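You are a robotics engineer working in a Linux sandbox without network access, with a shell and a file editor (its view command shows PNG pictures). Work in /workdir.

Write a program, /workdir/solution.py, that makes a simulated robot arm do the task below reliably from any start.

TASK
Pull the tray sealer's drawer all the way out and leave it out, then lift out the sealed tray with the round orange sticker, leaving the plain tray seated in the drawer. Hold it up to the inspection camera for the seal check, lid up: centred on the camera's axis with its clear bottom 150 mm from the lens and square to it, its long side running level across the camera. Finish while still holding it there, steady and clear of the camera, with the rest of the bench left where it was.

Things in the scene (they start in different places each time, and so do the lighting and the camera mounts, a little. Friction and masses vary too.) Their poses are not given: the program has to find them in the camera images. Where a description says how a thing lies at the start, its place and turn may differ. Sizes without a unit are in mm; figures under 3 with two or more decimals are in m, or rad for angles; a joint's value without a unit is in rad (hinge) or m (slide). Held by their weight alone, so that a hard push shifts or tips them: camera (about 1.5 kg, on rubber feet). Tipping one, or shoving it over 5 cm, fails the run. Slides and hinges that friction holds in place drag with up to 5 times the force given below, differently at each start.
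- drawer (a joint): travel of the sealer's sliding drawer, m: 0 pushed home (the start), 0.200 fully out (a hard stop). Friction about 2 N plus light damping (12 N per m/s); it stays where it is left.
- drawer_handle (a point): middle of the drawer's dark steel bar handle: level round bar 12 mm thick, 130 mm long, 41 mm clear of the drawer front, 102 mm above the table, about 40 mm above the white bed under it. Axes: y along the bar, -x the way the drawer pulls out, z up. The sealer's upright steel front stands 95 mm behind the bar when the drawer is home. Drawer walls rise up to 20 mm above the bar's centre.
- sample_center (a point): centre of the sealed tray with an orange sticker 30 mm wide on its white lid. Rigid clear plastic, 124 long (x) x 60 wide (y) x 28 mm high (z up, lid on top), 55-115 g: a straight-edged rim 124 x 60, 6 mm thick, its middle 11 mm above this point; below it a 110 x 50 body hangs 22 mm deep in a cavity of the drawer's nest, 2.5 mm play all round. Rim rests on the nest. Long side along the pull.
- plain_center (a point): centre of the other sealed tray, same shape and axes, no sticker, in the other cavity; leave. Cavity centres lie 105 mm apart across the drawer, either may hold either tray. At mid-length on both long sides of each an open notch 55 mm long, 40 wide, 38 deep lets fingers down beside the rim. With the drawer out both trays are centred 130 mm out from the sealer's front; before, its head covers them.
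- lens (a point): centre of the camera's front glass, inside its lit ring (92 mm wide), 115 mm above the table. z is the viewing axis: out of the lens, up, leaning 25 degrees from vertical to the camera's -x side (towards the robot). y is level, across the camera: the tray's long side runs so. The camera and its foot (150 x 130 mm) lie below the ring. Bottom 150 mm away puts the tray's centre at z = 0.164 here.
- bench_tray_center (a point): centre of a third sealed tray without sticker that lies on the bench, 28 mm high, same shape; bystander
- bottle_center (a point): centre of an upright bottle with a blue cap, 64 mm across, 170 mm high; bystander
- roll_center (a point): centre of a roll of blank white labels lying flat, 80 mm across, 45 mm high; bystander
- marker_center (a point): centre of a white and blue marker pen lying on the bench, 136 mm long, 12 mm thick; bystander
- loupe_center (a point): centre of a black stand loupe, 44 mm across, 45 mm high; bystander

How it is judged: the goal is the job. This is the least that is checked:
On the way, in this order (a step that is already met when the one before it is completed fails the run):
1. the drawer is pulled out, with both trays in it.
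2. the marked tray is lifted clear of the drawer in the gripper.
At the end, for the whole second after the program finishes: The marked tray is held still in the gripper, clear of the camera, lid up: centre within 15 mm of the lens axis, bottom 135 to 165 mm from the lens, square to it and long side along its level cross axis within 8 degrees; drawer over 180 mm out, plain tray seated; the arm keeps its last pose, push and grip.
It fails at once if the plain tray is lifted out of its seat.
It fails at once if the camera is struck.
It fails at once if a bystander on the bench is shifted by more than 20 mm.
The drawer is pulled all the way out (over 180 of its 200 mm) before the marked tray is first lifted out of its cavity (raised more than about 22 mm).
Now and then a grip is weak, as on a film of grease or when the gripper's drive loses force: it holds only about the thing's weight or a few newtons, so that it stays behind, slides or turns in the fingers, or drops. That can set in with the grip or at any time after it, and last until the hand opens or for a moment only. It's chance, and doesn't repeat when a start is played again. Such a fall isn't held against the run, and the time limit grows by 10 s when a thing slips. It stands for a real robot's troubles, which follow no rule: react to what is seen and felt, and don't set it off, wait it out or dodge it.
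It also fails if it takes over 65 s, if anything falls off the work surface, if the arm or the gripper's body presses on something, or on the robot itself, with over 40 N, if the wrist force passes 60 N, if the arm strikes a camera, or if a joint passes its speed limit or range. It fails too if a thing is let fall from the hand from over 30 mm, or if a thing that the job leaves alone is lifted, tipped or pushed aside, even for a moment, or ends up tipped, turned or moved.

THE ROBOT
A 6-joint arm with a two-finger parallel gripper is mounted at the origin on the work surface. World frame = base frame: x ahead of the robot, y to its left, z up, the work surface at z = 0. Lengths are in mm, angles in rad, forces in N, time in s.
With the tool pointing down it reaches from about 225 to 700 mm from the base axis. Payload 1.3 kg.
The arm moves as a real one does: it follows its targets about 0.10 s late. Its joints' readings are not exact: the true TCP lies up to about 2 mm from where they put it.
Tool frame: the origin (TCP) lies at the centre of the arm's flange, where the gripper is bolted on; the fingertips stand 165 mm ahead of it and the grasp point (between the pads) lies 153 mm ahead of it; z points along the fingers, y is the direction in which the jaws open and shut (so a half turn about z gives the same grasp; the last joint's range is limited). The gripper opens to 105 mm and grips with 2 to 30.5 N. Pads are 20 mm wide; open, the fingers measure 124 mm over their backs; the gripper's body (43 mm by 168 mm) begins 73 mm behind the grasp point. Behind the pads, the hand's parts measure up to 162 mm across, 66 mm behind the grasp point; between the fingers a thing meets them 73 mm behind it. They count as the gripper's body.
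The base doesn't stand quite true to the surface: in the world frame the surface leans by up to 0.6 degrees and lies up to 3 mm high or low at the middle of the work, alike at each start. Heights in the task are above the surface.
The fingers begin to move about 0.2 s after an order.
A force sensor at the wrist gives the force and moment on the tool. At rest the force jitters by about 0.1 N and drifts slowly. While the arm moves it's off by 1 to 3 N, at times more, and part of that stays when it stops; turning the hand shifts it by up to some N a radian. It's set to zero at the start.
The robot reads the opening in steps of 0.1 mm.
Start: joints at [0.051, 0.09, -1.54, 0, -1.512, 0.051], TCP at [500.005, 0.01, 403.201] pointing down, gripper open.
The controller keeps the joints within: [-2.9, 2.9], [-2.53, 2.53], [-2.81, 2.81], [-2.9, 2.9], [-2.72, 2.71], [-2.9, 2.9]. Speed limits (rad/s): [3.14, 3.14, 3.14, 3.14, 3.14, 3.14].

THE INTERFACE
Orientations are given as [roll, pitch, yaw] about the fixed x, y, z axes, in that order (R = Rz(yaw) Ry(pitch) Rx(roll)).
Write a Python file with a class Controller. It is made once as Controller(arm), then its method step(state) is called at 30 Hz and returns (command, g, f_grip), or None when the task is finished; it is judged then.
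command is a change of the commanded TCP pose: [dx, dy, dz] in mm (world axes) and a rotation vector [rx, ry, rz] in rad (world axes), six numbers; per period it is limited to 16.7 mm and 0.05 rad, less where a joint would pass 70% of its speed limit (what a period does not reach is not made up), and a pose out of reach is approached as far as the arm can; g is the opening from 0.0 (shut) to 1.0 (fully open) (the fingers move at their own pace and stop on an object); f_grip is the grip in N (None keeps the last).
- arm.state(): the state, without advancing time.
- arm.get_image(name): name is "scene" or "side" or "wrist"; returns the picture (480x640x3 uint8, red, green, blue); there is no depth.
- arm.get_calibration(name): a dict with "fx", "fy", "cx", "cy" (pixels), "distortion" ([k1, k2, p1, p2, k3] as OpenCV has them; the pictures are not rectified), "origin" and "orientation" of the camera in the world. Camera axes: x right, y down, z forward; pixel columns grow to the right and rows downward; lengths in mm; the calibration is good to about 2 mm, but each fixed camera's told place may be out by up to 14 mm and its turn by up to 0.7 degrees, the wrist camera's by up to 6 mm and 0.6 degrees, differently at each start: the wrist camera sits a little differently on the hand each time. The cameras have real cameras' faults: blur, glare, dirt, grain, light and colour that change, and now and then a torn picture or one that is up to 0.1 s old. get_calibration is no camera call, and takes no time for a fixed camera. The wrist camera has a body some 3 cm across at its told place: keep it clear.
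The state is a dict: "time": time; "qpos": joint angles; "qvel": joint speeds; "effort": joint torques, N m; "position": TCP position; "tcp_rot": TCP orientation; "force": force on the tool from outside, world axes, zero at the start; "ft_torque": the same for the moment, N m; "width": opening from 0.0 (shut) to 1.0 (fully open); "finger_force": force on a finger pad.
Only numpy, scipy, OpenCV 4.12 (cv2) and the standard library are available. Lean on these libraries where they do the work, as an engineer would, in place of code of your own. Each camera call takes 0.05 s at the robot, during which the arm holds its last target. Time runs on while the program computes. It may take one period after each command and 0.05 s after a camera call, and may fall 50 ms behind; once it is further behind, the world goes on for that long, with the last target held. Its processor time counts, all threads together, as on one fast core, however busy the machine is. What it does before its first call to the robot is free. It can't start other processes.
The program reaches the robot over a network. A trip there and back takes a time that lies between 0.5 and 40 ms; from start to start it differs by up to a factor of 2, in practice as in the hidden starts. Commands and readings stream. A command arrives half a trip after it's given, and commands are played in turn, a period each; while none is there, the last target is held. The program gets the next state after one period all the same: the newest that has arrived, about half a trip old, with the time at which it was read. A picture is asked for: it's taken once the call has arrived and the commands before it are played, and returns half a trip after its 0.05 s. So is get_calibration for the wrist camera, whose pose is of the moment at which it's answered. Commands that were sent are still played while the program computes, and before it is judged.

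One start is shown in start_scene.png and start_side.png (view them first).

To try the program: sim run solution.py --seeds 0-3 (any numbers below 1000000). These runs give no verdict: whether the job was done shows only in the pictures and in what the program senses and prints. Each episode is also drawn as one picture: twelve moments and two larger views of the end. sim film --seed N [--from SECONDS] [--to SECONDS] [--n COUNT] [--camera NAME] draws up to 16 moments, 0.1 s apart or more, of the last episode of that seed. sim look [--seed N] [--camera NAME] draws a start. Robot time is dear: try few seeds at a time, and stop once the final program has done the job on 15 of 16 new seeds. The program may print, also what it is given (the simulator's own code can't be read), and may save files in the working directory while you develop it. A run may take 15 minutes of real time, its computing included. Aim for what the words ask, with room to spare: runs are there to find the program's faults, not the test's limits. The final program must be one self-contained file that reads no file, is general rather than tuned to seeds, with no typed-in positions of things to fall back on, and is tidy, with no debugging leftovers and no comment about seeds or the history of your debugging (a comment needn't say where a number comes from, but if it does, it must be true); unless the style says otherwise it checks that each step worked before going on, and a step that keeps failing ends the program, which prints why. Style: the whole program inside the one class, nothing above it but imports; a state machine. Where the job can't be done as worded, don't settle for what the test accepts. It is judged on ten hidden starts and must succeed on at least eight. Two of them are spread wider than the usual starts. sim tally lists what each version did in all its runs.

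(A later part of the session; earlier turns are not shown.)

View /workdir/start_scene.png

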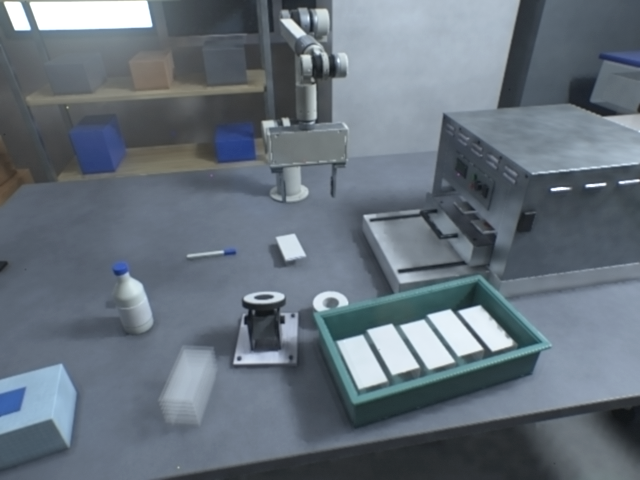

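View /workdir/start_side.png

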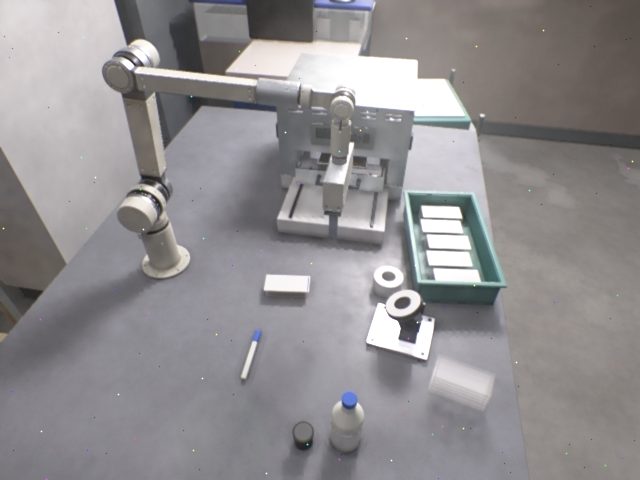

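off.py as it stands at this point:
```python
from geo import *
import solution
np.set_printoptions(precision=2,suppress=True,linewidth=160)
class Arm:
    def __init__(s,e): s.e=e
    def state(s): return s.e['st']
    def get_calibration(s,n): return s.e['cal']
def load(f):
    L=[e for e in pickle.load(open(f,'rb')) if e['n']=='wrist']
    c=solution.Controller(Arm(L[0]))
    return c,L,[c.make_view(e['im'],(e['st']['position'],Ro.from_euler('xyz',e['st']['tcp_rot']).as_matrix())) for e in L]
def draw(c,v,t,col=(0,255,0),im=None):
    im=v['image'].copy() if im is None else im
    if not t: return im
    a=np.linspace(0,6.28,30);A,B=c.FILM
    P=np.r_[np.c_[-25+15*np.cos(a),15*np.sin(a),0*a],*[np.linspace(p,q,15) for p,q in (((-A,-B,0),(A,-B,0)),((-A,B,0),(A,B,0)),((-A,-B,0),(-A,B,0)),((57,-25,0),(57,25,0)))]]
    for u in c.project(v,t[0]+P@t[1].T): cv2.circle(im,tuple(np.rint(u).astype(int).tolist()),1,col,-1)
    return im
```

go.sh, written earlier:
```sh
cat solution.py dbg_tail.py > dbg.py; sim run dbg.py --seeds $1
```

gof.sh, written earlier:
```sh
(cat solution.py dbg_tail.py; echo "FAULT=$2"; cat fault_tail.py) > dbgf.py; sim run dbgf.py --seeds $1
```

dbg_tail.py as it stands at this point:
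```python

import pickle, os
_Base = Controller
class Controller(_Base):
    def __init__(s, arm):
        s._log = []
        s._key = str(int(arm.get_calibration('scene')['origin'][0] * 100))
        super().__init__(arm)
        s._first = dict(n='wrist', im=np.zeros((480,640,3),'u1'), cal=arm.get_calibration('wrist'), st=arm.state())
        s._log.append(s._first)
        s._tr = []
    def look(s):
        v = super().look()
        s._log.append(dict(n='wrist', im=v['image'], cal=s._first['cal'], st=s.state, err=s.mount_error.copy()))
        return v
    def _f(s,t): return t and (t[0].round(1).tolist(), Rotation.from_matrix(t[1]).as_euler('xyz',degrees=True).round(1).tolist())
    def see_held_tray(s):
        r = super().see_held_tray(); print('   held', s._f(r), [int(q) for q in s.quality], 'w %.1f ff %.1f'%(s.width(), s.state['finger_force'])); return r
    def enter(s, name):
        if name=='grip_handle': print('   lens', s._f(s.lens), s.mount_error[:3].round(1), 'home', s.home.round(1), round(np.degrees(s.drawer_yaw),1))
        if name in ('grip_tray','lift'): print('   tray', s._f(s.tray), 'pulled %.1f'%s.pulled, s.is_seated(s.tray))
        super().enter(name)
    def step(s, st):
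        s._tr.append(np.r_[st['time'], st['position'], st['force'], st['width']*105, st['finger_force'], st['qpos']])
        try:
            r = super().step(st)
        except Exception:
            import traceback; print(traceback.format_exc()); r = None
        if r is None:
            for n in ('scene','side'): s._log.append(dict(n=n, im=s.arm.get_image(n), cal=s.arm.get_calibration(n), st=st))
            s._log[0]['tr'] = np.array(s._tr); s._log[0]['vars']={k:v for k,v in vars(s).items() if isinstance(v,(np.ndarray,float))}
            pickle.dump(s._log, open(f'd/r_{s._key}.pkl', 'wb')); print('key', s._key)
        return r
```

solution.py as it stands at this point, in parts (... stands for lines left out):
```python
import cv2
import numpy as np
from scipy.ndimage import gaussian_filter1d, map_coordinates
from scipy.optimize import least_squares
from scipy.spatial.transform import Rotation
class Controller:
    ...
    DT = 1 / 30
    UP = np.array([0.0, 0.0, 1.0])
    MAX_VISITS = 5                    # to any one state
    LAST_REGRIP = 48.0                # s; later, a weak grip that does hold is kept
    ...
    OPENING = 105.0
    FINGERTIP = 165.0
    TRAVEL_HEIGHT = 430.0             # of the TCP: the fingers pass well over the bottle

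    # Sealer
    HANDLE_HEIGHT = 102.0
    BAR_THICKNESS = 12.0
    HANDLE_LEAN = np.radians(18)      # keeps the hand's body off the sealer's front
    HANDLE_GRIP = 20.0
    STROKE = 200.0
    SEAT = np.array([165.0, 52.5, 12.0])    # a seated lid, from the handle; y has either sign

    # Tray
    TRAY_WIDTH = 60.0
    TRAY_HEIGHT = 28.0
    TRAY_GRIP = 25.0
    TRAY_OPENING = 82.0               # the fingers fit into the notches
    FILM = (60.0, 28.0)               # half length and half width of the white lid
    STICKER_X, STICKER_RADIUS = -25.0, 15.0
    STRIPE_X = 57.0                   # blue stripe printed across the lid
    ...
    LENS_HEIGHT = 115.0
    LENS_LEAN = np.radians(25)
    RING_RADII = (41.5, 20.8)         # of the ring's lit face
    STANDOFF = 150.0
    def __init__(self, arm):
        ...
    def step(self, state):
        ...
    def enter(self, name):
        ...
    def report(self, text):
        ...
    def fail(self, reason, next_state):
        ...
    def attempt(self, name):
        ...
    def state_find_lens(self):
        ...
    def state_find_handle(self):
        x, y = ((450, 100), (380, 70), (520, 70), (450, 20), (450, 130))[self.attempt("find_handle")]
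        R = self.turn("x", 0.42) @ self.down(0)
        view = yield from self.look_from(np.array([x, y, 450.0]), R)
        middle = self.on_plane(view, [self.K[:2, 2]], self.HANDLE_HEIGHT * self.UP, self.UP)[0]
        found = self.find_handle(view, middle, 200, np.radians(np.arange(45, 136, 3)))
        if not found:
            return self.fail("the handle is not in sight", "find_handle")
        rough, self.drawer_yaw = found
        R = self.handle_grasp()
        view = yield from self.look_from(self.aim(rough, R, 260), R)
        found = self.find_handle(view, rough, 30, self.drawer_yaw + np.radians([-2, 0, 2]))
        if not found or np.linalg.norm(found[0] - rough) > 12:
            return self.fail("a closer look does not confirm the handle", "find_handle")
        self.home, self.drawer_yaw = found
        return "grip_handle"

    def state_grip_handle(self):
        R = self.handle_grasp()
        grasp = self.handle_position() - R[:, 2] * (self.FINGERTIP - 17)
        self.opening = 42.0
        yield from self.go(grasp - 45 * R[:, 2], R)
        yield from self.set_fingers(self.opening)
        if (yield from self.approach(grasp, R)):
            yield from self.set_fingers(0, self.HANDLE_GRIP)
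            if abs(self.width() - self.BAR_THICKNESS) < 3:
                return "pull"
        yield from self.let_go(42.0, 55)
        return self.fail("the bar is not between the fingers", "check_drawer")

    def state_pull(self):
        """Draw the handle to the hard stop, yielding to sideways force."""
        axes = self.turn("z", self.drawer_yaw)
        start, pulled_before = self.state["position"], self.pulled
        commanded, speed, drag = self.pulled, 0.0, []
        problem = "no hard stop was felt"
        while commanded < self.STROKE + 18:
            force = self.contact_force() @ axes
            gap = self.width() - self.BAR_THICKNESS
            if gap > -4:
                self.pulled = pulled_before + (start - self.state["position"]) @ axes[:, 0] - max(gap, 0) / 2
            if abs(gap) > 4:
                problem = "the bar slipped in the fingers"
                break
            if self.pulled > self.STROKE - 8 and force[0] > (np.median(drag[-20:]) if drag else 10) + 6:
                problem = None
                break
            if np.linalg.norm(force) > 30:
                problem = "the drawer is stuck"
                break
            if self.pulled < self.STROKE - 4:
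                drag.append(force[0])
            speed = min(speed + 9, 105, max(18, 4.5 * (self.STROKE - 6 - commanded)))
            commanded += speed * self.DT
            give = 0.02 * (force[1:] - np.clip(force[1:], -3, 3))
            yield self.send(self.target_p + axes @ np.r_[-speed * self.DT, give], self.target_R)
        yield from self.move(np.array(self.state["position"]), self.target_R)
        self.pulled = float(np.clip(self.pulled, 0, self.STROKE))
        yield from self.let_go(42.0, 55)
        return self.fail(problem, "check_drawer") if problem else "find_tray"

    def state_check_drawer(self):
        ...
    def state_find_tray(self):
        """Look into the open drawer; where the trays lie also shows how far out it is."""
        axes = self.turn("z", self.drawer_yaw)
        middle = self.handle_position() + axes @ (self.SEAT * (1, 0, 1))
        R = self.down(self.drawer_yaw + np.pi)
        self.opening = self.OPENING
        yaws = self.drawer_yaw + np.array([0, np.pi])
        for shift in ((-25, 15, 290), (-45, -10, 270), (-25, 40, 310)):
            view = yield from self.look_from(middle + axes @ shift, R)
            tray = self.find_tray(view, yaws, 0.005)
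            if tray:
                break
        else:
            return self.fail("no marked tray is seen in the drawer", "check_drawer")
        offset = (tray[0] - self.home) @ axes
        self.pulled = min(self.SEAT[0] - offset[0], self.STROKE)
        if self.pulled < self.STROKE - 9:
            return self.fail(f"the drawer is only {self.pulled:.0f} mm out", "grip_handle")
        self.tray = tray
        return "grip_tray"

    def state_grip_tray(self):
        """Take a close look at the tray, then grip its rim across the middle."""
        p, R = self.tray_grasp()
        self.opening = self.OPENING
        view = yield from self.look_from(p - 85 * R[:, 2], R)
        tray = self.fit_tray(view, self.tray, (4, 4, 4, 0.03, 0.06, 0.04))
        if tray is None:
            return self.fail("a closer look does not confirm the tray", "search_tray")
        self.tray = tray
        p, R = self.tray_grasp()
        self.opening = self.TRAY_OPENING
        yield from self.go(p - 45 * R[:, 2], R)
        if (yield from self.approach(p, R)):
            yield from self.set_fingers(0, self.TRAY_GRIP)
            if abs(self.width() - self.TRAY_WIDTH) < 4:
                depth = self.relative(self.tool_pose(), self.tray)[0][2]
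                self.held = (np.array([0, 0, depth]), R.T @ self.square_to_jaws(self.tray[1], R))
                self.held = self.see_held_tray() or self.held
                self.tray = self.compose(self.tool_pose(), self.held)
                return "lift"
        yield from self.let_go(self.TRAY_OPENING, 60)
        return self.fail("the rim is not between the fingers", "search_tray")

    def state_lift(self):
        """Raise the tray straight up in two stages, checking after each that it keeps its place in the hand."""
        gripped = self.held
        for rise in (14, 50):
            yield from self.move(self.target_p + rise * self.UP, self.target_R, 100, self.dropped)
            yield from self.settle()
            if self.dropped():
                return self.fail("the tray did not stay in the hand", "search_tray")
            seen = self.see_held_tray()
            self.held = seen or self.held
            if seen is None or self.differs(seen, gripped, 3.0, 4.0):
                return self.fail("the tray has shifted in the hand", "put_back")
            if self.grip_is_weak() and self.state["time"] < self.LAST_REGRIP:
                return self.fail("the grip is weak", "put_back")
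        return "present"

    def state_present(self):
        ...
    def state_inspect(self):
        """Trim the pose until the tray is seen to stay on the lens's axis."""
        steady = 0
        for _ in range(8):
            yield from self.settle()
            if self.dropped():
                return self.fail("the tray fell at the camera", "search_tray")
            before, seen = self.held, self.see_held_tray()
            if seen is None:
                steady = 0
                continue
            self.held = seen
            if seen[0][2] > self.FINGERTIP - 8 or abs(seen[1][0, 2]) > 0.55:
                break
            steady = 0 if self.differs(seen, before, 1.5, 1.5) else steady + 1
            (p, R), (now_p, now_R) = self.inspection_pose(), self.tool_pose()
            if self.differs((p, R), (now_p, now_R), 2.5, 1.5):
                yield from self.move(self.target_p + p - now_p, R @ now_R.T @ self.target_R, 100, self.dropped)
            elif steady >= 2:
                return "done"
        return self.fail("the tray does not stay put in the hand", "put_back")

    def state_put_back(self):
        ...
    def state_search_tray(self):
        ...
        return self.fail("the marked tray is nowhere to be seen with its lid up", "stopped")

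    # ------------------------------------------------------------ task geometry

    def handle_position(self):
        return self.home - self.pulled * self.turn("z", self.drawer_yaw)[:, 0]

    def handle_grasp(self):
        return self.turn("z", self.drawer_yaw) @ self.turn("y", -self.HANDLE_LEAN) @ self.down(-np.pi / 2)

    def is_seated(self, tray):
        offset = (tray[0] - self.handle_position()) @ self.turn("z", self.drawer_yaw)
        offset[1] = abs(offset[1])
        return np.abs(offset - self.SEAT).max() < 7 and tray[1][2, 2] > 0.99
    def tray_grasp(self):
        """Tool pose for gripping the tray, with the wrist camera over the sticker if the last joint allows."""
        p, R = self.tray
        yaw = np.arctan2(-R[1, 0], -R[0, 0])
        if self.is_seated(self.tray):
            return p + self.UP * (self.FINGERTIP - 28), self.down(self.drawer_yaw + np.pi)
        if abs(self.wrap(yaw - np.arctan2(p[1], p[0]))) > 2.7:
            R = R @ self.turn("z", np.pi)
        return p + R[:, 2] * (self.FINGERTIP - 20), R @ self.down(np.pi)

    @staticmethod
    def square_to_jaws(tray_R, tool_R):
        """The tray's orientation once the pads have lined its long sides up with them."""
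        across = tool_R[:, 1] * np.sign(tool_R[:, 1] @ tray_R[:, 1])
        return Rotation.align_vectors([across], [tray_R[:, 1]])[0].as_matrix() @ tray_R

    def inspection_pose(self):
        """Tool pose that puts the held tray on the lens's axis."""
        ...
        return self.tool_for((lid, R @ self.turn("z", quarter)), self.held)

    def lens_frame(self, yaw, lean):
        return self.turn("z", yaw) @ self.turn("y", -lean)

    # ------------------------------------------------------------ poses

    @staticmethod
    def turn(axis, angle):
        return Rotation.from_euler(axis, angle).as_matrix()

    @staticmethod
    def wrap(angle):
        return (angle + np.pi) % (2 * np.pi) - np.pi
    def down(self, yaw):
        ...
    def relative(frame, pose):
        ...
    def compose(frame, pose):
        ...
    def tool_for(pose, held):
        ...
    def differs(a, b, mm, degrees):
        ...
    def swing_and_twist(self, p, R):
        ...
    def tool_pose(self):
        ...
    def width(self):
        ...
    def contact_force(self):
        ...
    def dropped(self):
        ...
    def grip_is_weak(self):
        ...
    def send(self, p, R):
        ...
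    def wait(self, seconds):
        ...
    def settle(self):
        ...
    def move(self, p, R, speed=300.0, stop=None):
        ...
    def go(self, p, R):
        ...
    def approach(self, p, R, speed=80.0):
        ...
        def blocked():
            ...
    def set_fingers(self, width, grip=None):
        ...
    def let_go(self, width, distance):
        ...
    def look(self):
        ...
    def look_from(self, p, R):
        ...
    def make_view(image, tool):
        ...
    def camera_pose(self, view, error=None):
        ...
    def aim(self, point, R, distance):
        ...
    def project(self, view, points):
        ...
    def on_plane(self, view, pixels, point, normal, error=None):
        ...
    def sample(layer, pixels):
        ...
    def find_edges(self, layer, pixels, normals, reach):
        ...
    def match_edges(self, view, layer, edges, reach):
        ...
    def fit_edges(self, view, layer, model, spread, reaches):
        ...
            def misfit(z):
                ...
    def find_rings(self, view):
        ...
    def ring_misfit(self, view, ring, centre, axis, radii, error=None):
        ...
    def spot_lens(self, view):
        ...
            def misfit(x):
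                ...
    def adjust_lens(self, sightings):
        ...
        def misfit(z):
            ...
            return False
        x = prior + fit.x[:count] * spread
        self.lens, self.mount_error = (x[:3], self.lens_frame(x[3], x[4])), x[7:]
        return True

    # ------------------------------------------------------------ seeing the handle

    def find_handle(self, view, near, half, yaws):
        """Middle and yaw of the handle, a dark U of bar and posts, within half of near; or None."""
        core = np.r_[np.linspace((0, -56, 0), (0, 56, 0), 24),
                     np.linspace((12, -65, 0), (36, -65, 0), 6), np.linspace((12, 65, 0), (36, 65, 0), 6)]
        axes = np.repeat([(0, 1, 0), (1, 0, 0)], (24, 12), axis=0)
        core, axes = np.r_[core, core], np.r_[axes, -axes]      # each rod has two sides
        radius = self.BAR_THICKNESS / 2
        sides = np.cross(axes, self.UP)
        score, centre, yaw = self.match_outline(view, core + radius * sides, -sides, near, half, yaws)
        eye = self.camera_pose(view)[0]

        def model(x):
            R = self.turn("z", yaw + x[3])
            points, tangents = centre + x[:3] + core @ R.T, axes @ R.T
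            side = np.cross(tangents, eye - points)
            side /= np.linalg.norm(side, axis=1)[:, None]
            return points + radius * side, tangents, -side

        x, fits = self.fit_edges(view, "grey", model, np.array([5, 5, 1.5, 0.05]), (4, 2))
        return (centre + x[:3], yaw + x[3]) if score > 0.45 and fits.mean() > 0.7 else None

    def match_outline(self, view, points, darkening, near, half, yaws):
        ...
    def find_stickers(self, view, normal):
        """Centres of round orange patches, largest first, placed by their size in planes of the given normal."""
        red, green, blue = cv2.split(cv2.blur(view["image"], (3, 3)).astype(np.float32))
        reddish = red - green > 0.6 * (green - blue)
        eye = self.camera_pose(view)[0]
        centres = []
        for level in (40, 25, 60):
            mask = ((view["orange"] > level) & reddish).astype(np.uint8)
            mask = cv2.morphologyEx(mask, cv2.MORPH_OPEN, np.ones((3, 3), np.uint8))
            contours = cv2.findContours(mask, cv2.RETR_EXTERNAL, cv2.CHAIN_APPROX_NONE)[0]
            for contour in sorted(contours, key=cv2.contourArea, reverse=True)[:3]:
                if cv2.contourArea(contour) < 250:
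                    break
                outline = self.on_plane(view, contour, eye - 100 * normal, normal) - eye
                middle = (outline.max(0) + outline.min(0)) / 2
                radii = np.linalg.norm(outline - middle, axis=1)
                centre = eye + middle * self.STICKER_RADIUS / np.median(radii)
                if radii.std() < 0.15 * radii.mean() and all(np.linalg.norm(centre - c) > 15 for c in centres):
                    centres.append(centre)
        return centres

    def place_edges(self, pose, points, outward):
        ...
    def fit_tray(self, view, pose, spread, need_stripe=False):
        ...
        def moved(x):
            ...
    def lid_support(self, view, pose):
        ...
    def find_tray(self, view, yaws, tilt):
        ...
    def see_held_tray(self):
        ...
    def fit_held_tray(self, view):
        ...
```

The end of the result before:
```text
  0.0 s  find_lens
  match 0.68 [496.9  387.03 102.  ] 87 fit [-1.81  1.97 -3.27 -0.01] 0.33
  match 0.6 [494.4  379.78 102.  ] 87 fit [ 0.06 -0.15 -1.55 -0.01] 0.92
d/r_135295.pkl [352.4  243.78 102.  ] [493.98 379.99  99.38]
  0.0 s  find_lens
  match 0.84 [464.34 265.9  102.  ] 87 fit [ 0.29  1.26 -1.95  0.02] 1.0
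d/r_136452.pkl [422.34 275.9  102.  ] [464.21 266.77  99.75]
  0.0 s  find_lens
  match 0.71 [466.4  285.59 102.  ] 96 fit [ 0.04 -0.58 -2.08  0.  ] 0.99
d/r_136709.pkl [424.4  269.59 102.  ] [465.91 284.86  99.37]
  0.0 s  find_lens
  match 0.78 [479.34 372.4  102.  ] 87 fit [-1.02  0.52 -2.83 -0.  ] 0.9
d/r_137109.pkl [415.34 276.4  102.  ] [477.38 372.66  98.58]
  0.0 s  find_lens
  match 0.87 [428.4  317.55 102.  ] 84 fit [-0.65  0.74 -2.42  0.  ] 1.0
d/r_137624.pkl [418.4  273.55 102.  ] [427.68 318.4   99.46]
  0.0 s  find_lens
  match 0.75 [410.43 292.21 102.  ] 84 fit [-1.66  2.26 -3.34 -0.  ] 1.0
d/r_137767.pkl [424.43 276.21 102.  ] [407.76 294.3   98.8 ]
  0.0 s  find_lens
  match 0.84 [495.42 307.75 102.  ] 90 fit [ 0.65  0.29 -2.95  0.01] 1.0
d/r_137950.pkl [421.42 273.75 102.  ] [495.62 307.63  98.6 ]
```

```bash
cd /workdir; python3 - <<'E'
from off import *
c,L,V=load('d/r_135295.pkl');c.mount_error=L[-1]['err'];ims=[]
for v,e in zip(V[5:8],L[5:8]):
    print(e['st']['qvel'],e['st']['position'],e['st']['time'])
    X,Y=np.meshgrid(np.arange(-100,100,.33),np.arange(80,-80,-.33))
    im=cv2.remap(v['image'],c.project(v,np.dstack([X+494,Y+380,X*0+99.4])).astype('f4'),None,cv2.INTER_CUBIC)
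    im[242,::4]=255;im[::4,303]=255;ims.append(im)
mont(ims,'m.png')
E
```

View /workdir/m.png

```text
  0.0 s  find_lens
[ 0.  0. -0. -0.  0.  0.] [450.22  99.74 451.38] 9.75
[-0. -0.  0.  0. -0. -0.] [379.86  70.38 451.66] 10.875
[-0.  0.  0.  0. -0.  0.] [469.05 278.86 359.15] 12.6833
```

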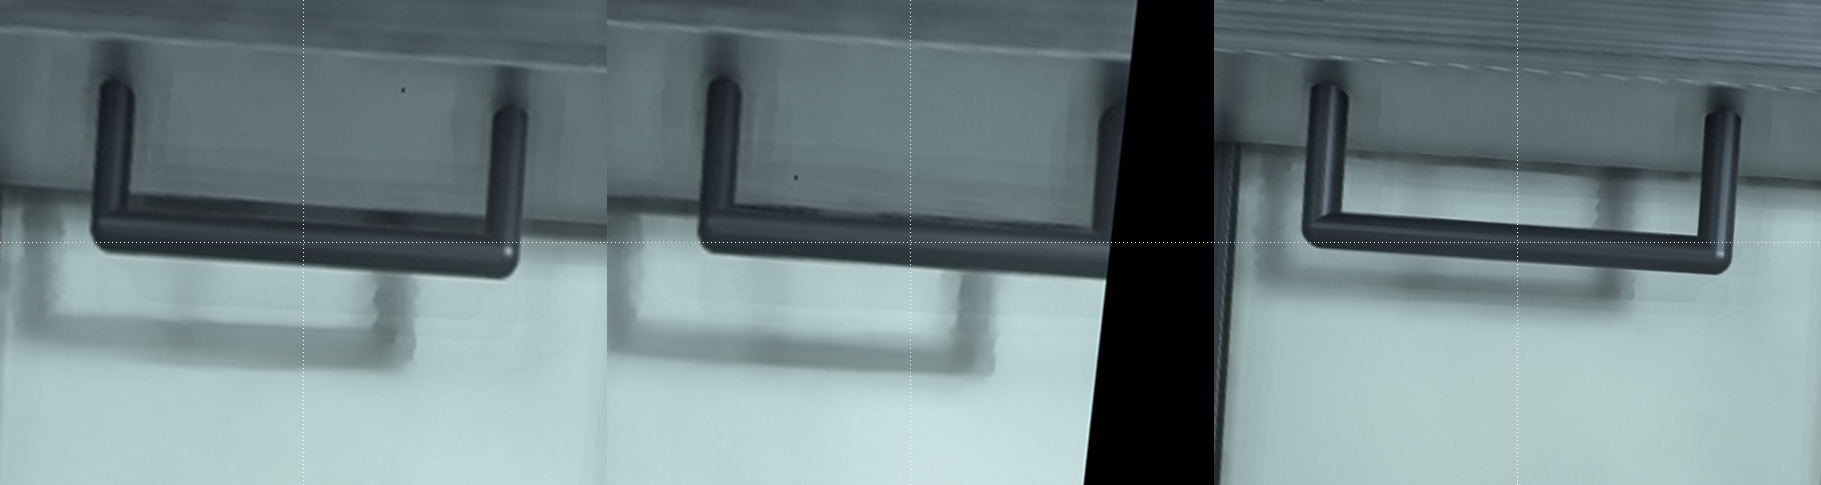

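```bash
cd /workdir; python3 - <<'E'
s=open('solution.py').read()
def rep(a,b):
    global s
    assert s.count(a)==1,a
    s=s.replace(a,b)
rep("np.radians(np.arange(45, 136, 3)))","np.radians(np.arange(45, 136, 3)), refine=False)")
rep("self.drawer_yaw + np.radians([-2, 0, 2]))\n        if not found or np.linalg.norm(found[0] - rough) > 12:","self.drawer_yaw + np.radians(np.arange(-6, 7, 1.5)))\n        if not found or np.linalg.norm(found[0] - rough) > 20:")
rep("def find_handle(self, view, near, half, yaws):","def find_handle(self, view, near, half, yaws, refine=True):")
rep("""        eye = self.camera_pose(view)[0]

        def model(x):
            R = self.turn("z", yaw + x[3])""","""        if score < 0.45:
            return None
        if not refine:
            return centre, yaw
        eye = self.camera_pose(view)[0]

        def model(x):
            R = self.turn("z", yaw + x[3])""")
rep("if score > 0.45 and fits.mean() > 0.7 else None","if fits.mean() > 0.65 else None")
rep("((-25, 15, 290), (-45, -10, 270), (-25, 40, 310))","((10, 15, 290), (-25, -25, 270), (-25, 55, 270))")
rep("""        p, R = self.tray_grasp()
        self.opening = self.OPENING
""","""        p, R = self.tray_grasp()
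        if self.crowds_camera(p, R):
            return self.fail("the tray lies too near the inspection camera to be gripped", "stopped")
        self.opening = self.OPENING
""")
rep("""        yield from self.go(p - 45 * R[:, 2], R)
        if (yield from self.approach(p, R)):""","""        if (yield from self.approach(p, R)):""")
rep('''    @staticmethod
    def square_to_jaws''','''    def crowds_camera(self, p, R):
        """Whether the hand's body or fingers, at this pose, would come close to the inspection camera."""
        body = [(x, y, 87) for x in (-22, 22) for y in np.linspace(-84, 84, 9)]
        hand = p + np.array(body + [(0, y, self.FINGERTIP) for y in (-51, 51)]) @ R.T - self.lens[0]
        return bool(np.any((np.linalg.norm(hand[:, :2], axis=1) < 56) & (hand[:, 2] < 30)))

    @staticmethod
    def square_to_jaws''')
open('solution.py','w').write(s)
s=open('dbg_tail.py').read()
s=s.replace("print('key', s._key)","print('key', s._key, 'ff', [(round(t[0],1).item(),round(t[8],1).item()) for a,t in zip(s._tr,s._tr[1:]) if abs(a[8]-t[8])>2 and t[0]>22][:14])")
open('dbg_tail.py','w').write(s)
E
sh go.sh 10-17 | grep -v -e drawn -e printed -e 'find_lens' -e '  tray '
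```

```text
seed 10: ran (32.72 s, 0.26 s of it while the program computed)
  peaks (forces smoothed over 0.04 s; joint_speed as a share of its limit): {'wrist_N': 17.69, 'joint_speed': 0.55}
      7.4 s  find_handle
       lens ([502.9, -293.2, 111.6], [-0.0, -25.0, -11.3]) [ 1.3  3.  -1. ] home [488.  371.1  98.5] 85.1
     11.9 s  grip_handle
     14.5 s  pull
     19.0 s  find_tray
     21.3 s  grip_tray
       held ([-0.0, -0.1, 136.0], [-180.0, 0.7, 180.0]) [48, 0] w 58.8 ff 25.0
     24.8 s  lift
       held ([-0.0, -0.1, 136.0], [-180.0, 0.7, 180.0]) [48, 0] w 58.8 ff 25.0
       held ([-0.1, -0.1, 136.0], [-180.0, 0.9, 180.0]) [48, 0] w 58.8 ff 25.0
     26.6 s  present
     30.6 s  inspect
       held ([0.1, -0.1, 135.6], [-179.9, 0.7, 180.0]) [48, 0] w 58.8 ff 25.0
       held ([0.1, -0.1, 135.6], [-179.9, 0.7, 180.0]) [48, 0] w 58.8 ff 25.0
     31.2 s  done
    key 136399 ff [(24.6, 25.0)]
seed 11: ran (31.41 s, 0.17 s of it while the program computed)
  peaks (forces smoothed over 0.04 s; joint_speed as a share of its limit): {'wrist_N': 16.99, 'joint_speed': 0.59}
      7.2 s  find_handle
       lens ([554.3, -254.8, 112.2], [0.0, -24.7, 19.0]) [ 4.  -2.6  1.1] home [399.3 267.5  97.3] 83.3
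     11.3 s  grip_handle
     13.9 s  pull
     18.2 s  find_tray
     20.6 s  grip_tray
       held ([0.5, -1.2, 136.2], [-179.9, 1.2, 180.0]) [48, 0] w 58.8 ff 25.0
     24.1 s  lift
       held ([0.5, -1.2, 136.2], [-179.9, 1.3, 180.0]) [48, 0] w 58.8 ff 25.0
       held ([0.5, -1.2, 136.3], [-179.9, 1.2, 180.0]) [48, 0] w 58.8 ff 25.0
     25.9 s  present
     29.3 s  inspect
       held ([0.7, -1.2, 136.0], [-179.8, 1.1, 180.0]) [48, 0] w 58.8 ff 25.0
       held ([0.7, -1.2, 136.0], [-179.8, 1.0, 180.0]) [48, 0] w 58.8 ff 25.0
     29.9 s  done
    key 135421 ff [(23.9, 25.0)]
seed 12: ran (31.11 s, 0.27 s of it while the program computed)
  peaks (forces smoothed over 0.04 s; joint_speed as a share of its limit): {'wrist_N': 15.35, 'joint_speed': 0.55}
      7.2 s  find_handle
       lens ([650.9, -146.8, 113.0], [0.0, -25.2, 7.9]) [-2.3  0.9  4.5] home [473.2 352.5  99.9] 85.3
     11.2 s  grip_handle
     13.9 s  pull
     18.2 s  find_tray
     20.5 s  grip_tray
       held ([0.1, 0.5, 136.2], [-180.0, 0.7, -180.0]) [48, 0] w 58.8 ff 25.0
     24.0 s  lift
       held ([-0.0, 0.7, 137.3], [179.9, 0.7, -180.0]) [48, 0] w 58.8 ff 25.9
       held ([-0.1, 0.7, 137.4], [179.9, 0.9, -180.0]) [48, 0] w 58.8 ff 25.9
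     25.8 s  present
     29.0 s  inspect
       held ([-0.1, 0.7, 137.3], [179.8, 0.9, -180.0]) [48, 0] w 58.8 ff 25.9
       held ([-0.1, 0.7, 137.3], [179.7, 0.9, -180.0]) [48, 0] w 58.8 ff 25.9
     29.6 s  done
    key 136600 ff [(23.9, 25.0)]
seed 13: ran (32.45 s, 0.17 s of it while the program computed)
  peaks (forces smoothed over 0.04 s; joint_speed as a share of its limit): {'wrist_N': 20.16, 'joint_speed': 0.58}
      8.5 s  find_handle
       lens ([432.4, -62.5, 112.7], [-0.0, -25.1, -9.8]) [-0.1 -1.9  2.8] home [504.9 373.7 100.5] 86.6
     12.4 s  grip_handle
     15.1 s  pull
     19.7 s  find_tray
     22.0 s  grip_tray
       held ([-0.2, 0.1, 136.4], [180.0, 1.1, -180.0]) [48, 0] w 58.8 ff 25.3
     25.5 s  lift
       held ([-0.2, 0.0, 136.5], [180.0, 1.0, -180.0]) [48, 0] w 58.8 ff 25.3
       held ([-0.2, 0.0, 136.5], [180.0, 1.0, -180.0]) [48, 0] w 58.8 ff 25.3
     27.3 s  present
     30.3 s  inspect
       held ([-0.3, 0.2, 136.9], [-180.0, 1.0, -180.0]) [48, 0] w 58.8 ff 25.3
       held ([-0.3, 0.2, 137.0], [-180.0, 0.9, -180.0]) [48, 0] w 58.8 ff 25.3
     31.0 s  done
    key 138128 ff [(25.3, 25.3)]
seed 14: ran (31.61 s, 0.28 s of it while the program computed)
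  peaks (forces smoothed over 0.04 s; joint_speed as a share of its limit): {'wrist_N': 13.86, 'joint_speed': 0.55}
      7.0 s  find_handle
       lens ([612.1, -228.8, 112.5], [-0.0, -25.1, -1.3]) [ 1.1 -1.2  2.8] home [493.  365.5  98.5] 94.6
     11.3 s  grip_handle
     13.9 s  pull
     18.1 s  find_tray
     20.5 s  grip_tray
       held ([-0.1, 0.5, 136.3], [-180.0, 1.1, -180.0]) [48, 0] w 58.8 ff 25.0
     24.0 s  lift
       held ([-0.0, 0.4, 136.5], [-180.0, 1.3, -180.0]) [48, 0] w 58.9 ff 16.3
       held ([-0.0, 0.4, 136.6], [180.0, 1.2, -180.0]) [48, 0] w 58.9 ff 16.3
     25.8 s  present
     29.5 s  inspect
       held ([-0.1, 0.5, 136.7], [180.0, 1.6, -180.0]) [48, 0] w 58.9 ff 16.3
       held ([-0.1, 0.5, 136.7], [179.9, 1.5, -180.0]) [48, 0] w 58.9 ff 16.3
     30.1 s  done
    key 137739 ff [(23.9, 25.0), (24.1, 16.9)]
seed 15: ran (31.58 s, 0.28 s of it while the program computed)
  peaks (forces smoothed over 0.04 s; joint_speed as a share of its limit): {'wrist_N': 19.22, 'joint_speed': 0.58}
      7.2 s  find_handle
       lens ([543.7, -279.8, 112.9], [0.0, -24.7, -7.6]) [-1.4  3.9  4.2] home [416.1 278.9  99.7] 83.2
     11.5 s  grip_handle
     14.2 s  pull
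     18.6 s  find_tray
     20.9 s  grip_tray
       held ([0.8, -1.0, 136.1], [-180.0, 1.3, 180.0]) [48, 0] w 58.8 ff 25.0
     24.4 s  lift
       held ([0.8, -1.0, 136.1], [-180.0, 1.3, 180.0]) [48, 0] w 58.8 ff 25.0
       held ([0.8, -1.0, 136.1], [-180.0, 1.3, 180.0]) [48, 0] w 58.8 ff 25.0
     26.2 s  present
     29.4 s  inspect
       held ([0.7, -0.9, 136.2], [-179.9, 1.4, 180.0]) [48, 0] w 58.8 ff 25.0
       held ([0.7, -0.9, 136.1], [-179.9, 1.4, 180.0]) [48, 0] w 58.8 ff 25.0
     30.1 s  done
    key 136017 ff [(24.2, 25.0)]
seed 16: ran (31.92 s, 0.27 s of it while the program computed)
  peaks (forces smoothed over 0.04 s; joint_speed as a share of its limit): {'wrist_N': 13.24, 'joint_speed': 0.55}
      7.2 s  find_handle
       lens ([581.1, -226.1, 112.6], [0.0, -24.9, 17.7]) [2.1 0.7 4.3] home [494.2 329.7  99.1] 87.5
     11.3 s  grip_handle
     14.0 s  pull
     18.4 s  find_tray
     20.8 s  grip_tray
       held ([0.1, -0.7, 136.2], [-180.0, 0.9, 180.0]) [48, 0] w 58.8 ff 25.0
     24.3 s  lift
       held ([0.1, -0.7, 136.2], [-179.9, 0.9, 180.0]) [48, 0] w 58.8 ff 25.0
       held ([0.1, -0.7, 136.2], [-179.9, 0.8, 180.0]) [48, 0] w 58.8 ff 25.0
     26.1 s  present
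     29.8 s  inspect
       held ([0.1, -0.7, 136.1], [-179.9, 1.2, 180.0]) [48, 0] w 58.8 ff 25.0
       held ([0.1, -0.7, 136.1], [-179.9, 1.1, 180.0]) [48, 0] w 58.8 ff 25.0
     30.4 s  done
    key 138753 ff [(24.2, 25.0)]
seed 17: ran (31.72 s, 0.37 s of it while the program computed)
  peaks (forces smoothed over 0.04 s; joint_speed as a share of its limit): {'wrist_N': 15.65, 'joint_speed': 0.56}
      7.0 s  find_handle
       lens ([650.6, -291.1, 113.1], [0.0, -25.0, -14.3]) [-4.3  0.5  4.3] home [475.8 332.9  99.9] 87.6
     11.3 s  grip_handle
     13.9 s  pull
     18.4 s  find_tray
     20.7 s  grip_tray
       held ([-0.1, -0.9, 137.0], [-180.0, 0.7, 180.0]) [48, 0] w 58.8 ff 35.9
     24.2 s  lift
       held ([-0.1, -0.9, 137.0], [-179.9, 0.8, 180.0]) [48, 0] w 58.8 ff 35.1
       held ([-0.1, -0.9, 137.0], [-179.9, 0.8, 180.0]) [48, 0] w 58.8 ff 35.1
     26.0 s  present
     29.6 s  inspect
       held ([-0.1, -0.8, 136.9], [-179.9, 1.3, 180.0]) [48, 0] w 58.8 ff 35.1
       held ([-0.1, -0.8, 136.9], [-179.9, 1.3, 180.0]) [48, 0] w 58.8 ff 35.1
     30.2 s  done
    key 137789 ff [(24.0, 35.4)]
8 run
```

```bash
cd /workdir; python3 - <<'E'
s=open('solution.py').read()
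def rep(a,b):
    global s
    assert s.count(a)==1,a
    s=s.replace(a,b)
rep('''    def handle_grasp(self):
        return self.turn("z", self.drawer_yaw) @ self.turn("y", -self.HANDLE_LEAN) @ self.down(-np.pi / 2)''',
'''    def handle_grasp(self, pulled):
        """Tool orientation at the handle: leaning away from the sealer at first, upright over the bench."""
        lean = self.HANDLE_LEAN * np.clip(1.25 - 1.5 * pulled / self.STROKE, 0, 1)
        return self.turn("z", self.drawer_yaw) @ self.turn("y", -lean) @ self.down(-np.pi / 2)

    def bar_in_hand(self, p, R):
        return p + R[:, 2] * self.HANDLE_DEPTH''')
s=s.replace("self.handle_grasp()","self.handle_grasp(self.pulled)")
rep("    HANDLE_GRIP = 20.0\n","    HANDLE_GRIP = 20.0\n    HANDLE_DEPTH = 148.0              # from the TCP to the gripped bar\n")
rep("R[:, 2] * (self.FINGERTIP - 17)","R[:, 2] * self.HANDLE_DEPTH")
rep('''start, pulled_before = self.state["position"], self.pulled
''','''start, pulled_before = self.bar_in_hand(*self.tool_pose()), self.pulled
        bar = self.bar_in_hand(self.target_p, self.target_R)
''')
rep('''                self.pulled = pulled_before + (start - self.state["position"]) @ axes[:, 0] - max(gap, 0) / 2
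''','''                moved = (start - self.bar_in_hand(*self.tool_pose())) @ axes[:, 0]
                self.pulled = pulled_before + moved - max(gap, 0) / 2
''')
rep('''            yield self.send(self.target_p + axes @ np.r_[-speed * self.DT, give], self.target_R)
''','''            bar = bar + axes @ np.r_[-speed * self.DT, give]
            R = self.handle_grasp(commanded)
            yield self.send(bar - R[:, 2] * self.HANDLE_DEPTH, R)
''')
rep('''yield from self.move(np.array(self.state["position"]), self.target_R)''','''yield from self.move(*self.tool_pose())                 # takes the strain off''')
rep("(self.FINGERTIP - 28)","(self.FINGERTIP - 33)")
rep('''        steady = 0
        for _ in range(8):''','''        steady, shifts, reference = 0, 0, self.held
        for _ in range(10):''')
rep('''            before, seen = self.held, self.see_held_tray()
''','''            seen = self.see_held_tray()
''')
rep('''            if seen[0][2] > self.FINGERTIP - 8 or abs(seen[1][0, 2]) > 0.55:
                break
            steady = 0 if self.differs(seen, before, 1.5, 1.5) else steady + 1
''','''            if self.differs(seen, reference, 1.0, 1.2):
                steady, shifts, reference = 0, shifts + 1, seen
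            else:
                steady += 1
            if shifts > 3 or seen[0][2] > self.FINGERTIP - 6 or abs(seen[1][0, 2]) > 0.55:
                break
''')
open('solution.py','w').write(s)
E
cat >> fault_tail.py <<'E'
    def see_held_tray(s):
        if FAULT[0]=='blind' and s.visits.get('inspect')==1 and 'put_back' not in s.visits: return None
        return super().see_held_tray()
E
F="grep -v -e drawn -e printed -e find_lens -e lens"
sh gof.sh 20 "('lift',0.0,66,0.7)" | $F; sh gof.sh 21 "('blind',0.0,66,0.25)" | $F; sh gof.sh 22 "('present',0.0,70,0.4)" | $F;  sh gof.sh 23 "('lift',0.6,70,0.4)" | $F
```

```text
seed 20: ran (37.9 s, 0.45 s of it while the program computed)
  peaks (forces smoothed over 0.04 s; joint_speed as a share of its limit): {'wrist_N': 16.95, 'joint_speed': 0.55}
      7.3 s  find_handle
     11.6 s  grip_handle
     14.3 s  pull
     18.9 s  find_tray
       tray ([392.7, 259.9, 109.3], [-0.0, -0.7, 89.9]) pulled 200.0 True
     21.2 s  grip_tray
       held ([0.8, 0.0, 130.9], [-180.0, 0.8, -180.0]) [48, 0] w 58.8 ff 25.0
       tray ([393.0, 258.5, 112.5], [0.0, -0.7, 90.2]) pulled 200.0 True
     24.7 s  lift
       held ([1.9, 2.2, 144.1], [-179.9, 1.1, 180.0]) [48, 0] w 66.0 ff 0.0
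     25.4 s  problem: the tray has shifted in the hand
     25.4 s  put_back
       tray ([393.0, 258.5, 112.5], [0.0, -0.7, 90.2]) pulled 200.0 True
     27.5 s  grip_tray
       held ([0.7, -0.0, 130.8], [-180.0, 1.1, 180.0]) [48, 0] w 58.8 ff 25.0
       tray ([394.4, 257.1, 112.5], [0.1, -0.9, 90.1]) pulled 200.0 True
     30.7 s  lift
       held ([0.7, -0.0, 130.9], [-179.9, 1.5, -180.0]) [48, 0] w 58.8 ff 25.0
       held ([0.7, -0.1, 130.9], [-179.9, 0.9, 180.0]) [48, 0] w 58.8 ff 25.0
     32.5 s  present
     35.7 s  inspect
       held ([0.7, -0.0, 130.8], [-179.9, 1.2, -180.0]) [48, 0] w 58.8 ff 25.0
       held ([0.7, -0.0, 130.8], [-179.9, 1.2, -180.0]) [48, 0] w 58.8 ff 25.0
     36.4 s  done
    key 137125 ff [(24.6, 25.1), (25.1, 0.0), (25.9, 4.5), (25.9, 25.0), (26.8, 0.4), (30.6, 25.1)]
1 run
seed 21: ran (37.03 s, 0.35 s of it while the program computed)
  peaks (forces smoothed over 0.04 s; joint_speed as a share of its limit): {'wrist_N': 13.85, 'joint_speed': 0.54}
      7.3 s  find_handle
     11.2 s  grip_handle
     13.9 s  pull
     18.4 s  find_tray
       tray ([418.0, 278.1, 109.1], [-0.0, -0.2, 84.4]) pulled 199.3 True
     20.7 s  grip_tray
       held ([0.4, -0.6, 131.5], [-180.0, 0.8, 180.0]) [48, 0] w 58.8 ff 25.0
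       tray ([418.8, 277.2, 111.6], [0.0, -0.6, 84.2]) pulled 199.3 True
     24.2 s  lift
       held ([0.5, -0.5, 135.3], [-180.0, 1.3, 180.0]) [48, 0] w 58.8 ff 25.0
     24.9 s  problem: the tray has shifted in the hand
     24.9 s  put_back
       tray ([418.8, 277.2, 111.6], [0.0, -0.6, 84.2]) pulled 199.3 True
     27.2 s  grip_tray
       held ([0.0, -0.5, 131.5], [-180.0, 1.0, 180.0]) [48, 0] w 58.8 ff 25.0
       tray ([419.9, 277.2, 111.7], [0.0, -0.9, 84.1]) pulled 199.3 True
     30.4 s  lift
       held ([0.0, -0.5, 131.5], [-179.9, 1.2, 180.0]) [48, 0] w 58.8 ff 25.0
       held ([0.0, -0.5, 131.6], [-179.9, 1.0, 180.0]) [48, 0] w 58.8 ff 25.0
     32.2 s  present
     34.9 s  inspect
       held ([-0.0, -0.4, 131.5], [-179.9, 1.7, 180.0]) [48, 0] w 58.8 ff 25.0
       held ([0.0, -0.4, 131.5], [-179.9, 1.6, 180.0]) [48, 0] w 58.8 ff 25.0
     35.5 s  done
    key 135967 ff [(24.1, 25.0), (24.5, 14.0), (24.5, 5.8), (24.6, 25.0), (26.4, 0.0), (30.3, 25.0)]
1 run
seed 22: ran (39.19 s, 0.29 s of it while the program computed)
  peaks (forces smoothed over 0.04 s; joint_speed as a share of its limit): {'wrist_N': 12.66, 'joint_speed': 0.54}
      7.1 s  find_handle
     11.3 s  grip_handle
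     13.9 s  pull
     18.2 s  find_tray
       tray ([552.5, 264.9, 107.6], [0.0, -0.2, 91.2]) pulled 200.0 True
     20.5 s  grip_tray
       held ([-0.7, 0.1, 131.4], [180.0, 1.2, -180.0]) [48, 0] w 58.8 ff 25.0
       tray ([551.7, 264.7, 109.9], [-0.0, -1.0, 92.0]) pulled 200.0 True
     24.0 s  lift
       held ([-0.6, 0.1, 131.4], [180.0, 1.2, -180.0]) [48, 0] w 58.8 ff 25.0
       held ([-0.6, 0.1, 131.4], [180.0, 1.2, -180.0]) [48, 0] w 58.8 ff 25.0
     25.8 s  present
     26.5 s  problem: the tray fell on the way
     26.5 s  search_tray
       tray ([552.6, 270.1, 114.1], [-0.2, 9.3, 92.8]) pulled 200.0 False
     28.3 s  grip_tray
       held ([-0.3, -0.2, 144.4], [-180.0, 0.5, 180.0]) [48, 0] w 59.5 ff 25.0
       tray ([552.9, 266.8, 121.0], [-0.2, 9.9, 92.9]) pulled 200.0 False
     31.8 s  lift
       held ([-0.3, -0.2, 144.4], [-180.0, 0.4, 180.0]) [48, 0] w 59.5 ff 25.0
       held ([-0.3, -0.2, 144.4], [-180.0, 0.5, 180.0]) [48, 0] w 59.5 ff 25.0
     33.6 s  present
     37.0 s  inspect
       held ([-0.2, -0.1, 144.2], [-179.9, 0.8, 180.0]) [48, 0] w 59.5 ff 25.0
       held ([-0.3, -0.1, 144.3], [-179.9, 0.9, 180.0]) [48, 0] w 59.5 ff 25.0
     37.7 s  done
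    key 136905 ff [(23.8, 25.0), (26.1, 0.0), (31.7, 25.0)]
1 run
seed 23: ran (38.1 s, 0.34 s of it while the program computed)
  peaks (forces smoothed over 0.04 s; joint_speed as a share of its limit): {'wrist_N': 15.05, 'joint_speed': 0.53}
      7.1 s  find_handle
     11.3 s  grip_handle
     14.0 s  pull
     18.6 s  find_tray
       tray ([568.4, 245.7, 108.3], [0.0, -0.6, 84.2]) pulled 199.4 True
     20.8 s  grip_tray
       held ([0.4, -0.9, 131.3], [-180.0, 1.2, 180.0]) [48, 0] w 58.8 ff 25.0
       tray ([569.0, 244.7, 111.6], [0.0, -1.1, 84.1]) pulled 199.4 True
     24.3 s  lift
       held ([0.3, -0.9, 131.4], [-179.9, 1.2, 180.0]) [48, 0] w 58.8 ff 25.0
     26.0 s  problem: the tray did not stay in the hand
     26.0 s  search_tray
       tray ([569.4, 247.2, 105.0], [-0.5, -2.3, 83.8]) pulled 199.4 True
     27.7 s  grip_tray
       held ([0.3, -1.0, 131.4], [-180.0, 1.2, 180.0]) [48, 0] w 58.8 ff 25.0
       tray ([570.4, 244.9, 111.6], [0.1, -1.1, 84.1]) pulled 199.4 True
     31.2 s  lift
       held ([0.3, -1.0, 131.4], [-180.0, 1.1, 180.0]) [48, 0] w 58.8 ff 25.0
       held ([0.3, -1.0, 131.5], [-179.9, 0.9, 180.0]) [48, 0] w 58.8 ff 25.0
     33.1 s  present
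     35.9 s  inspect
       held ([0.2, -0.8, 131.6], [-180.0, 1.3, 180.0]) [48, 0] w 58.8 ff 25.0
       held ([0.2, -0.8, 131.6], [-180.0, 1.3, 180.0]) [48, 0] w 58.8 ff 25.0
     36.6 s  done
    key 136262 ff [(24.2, 25.1), (25.2, 0.0), (31.1, 25.1)]
1 run
```

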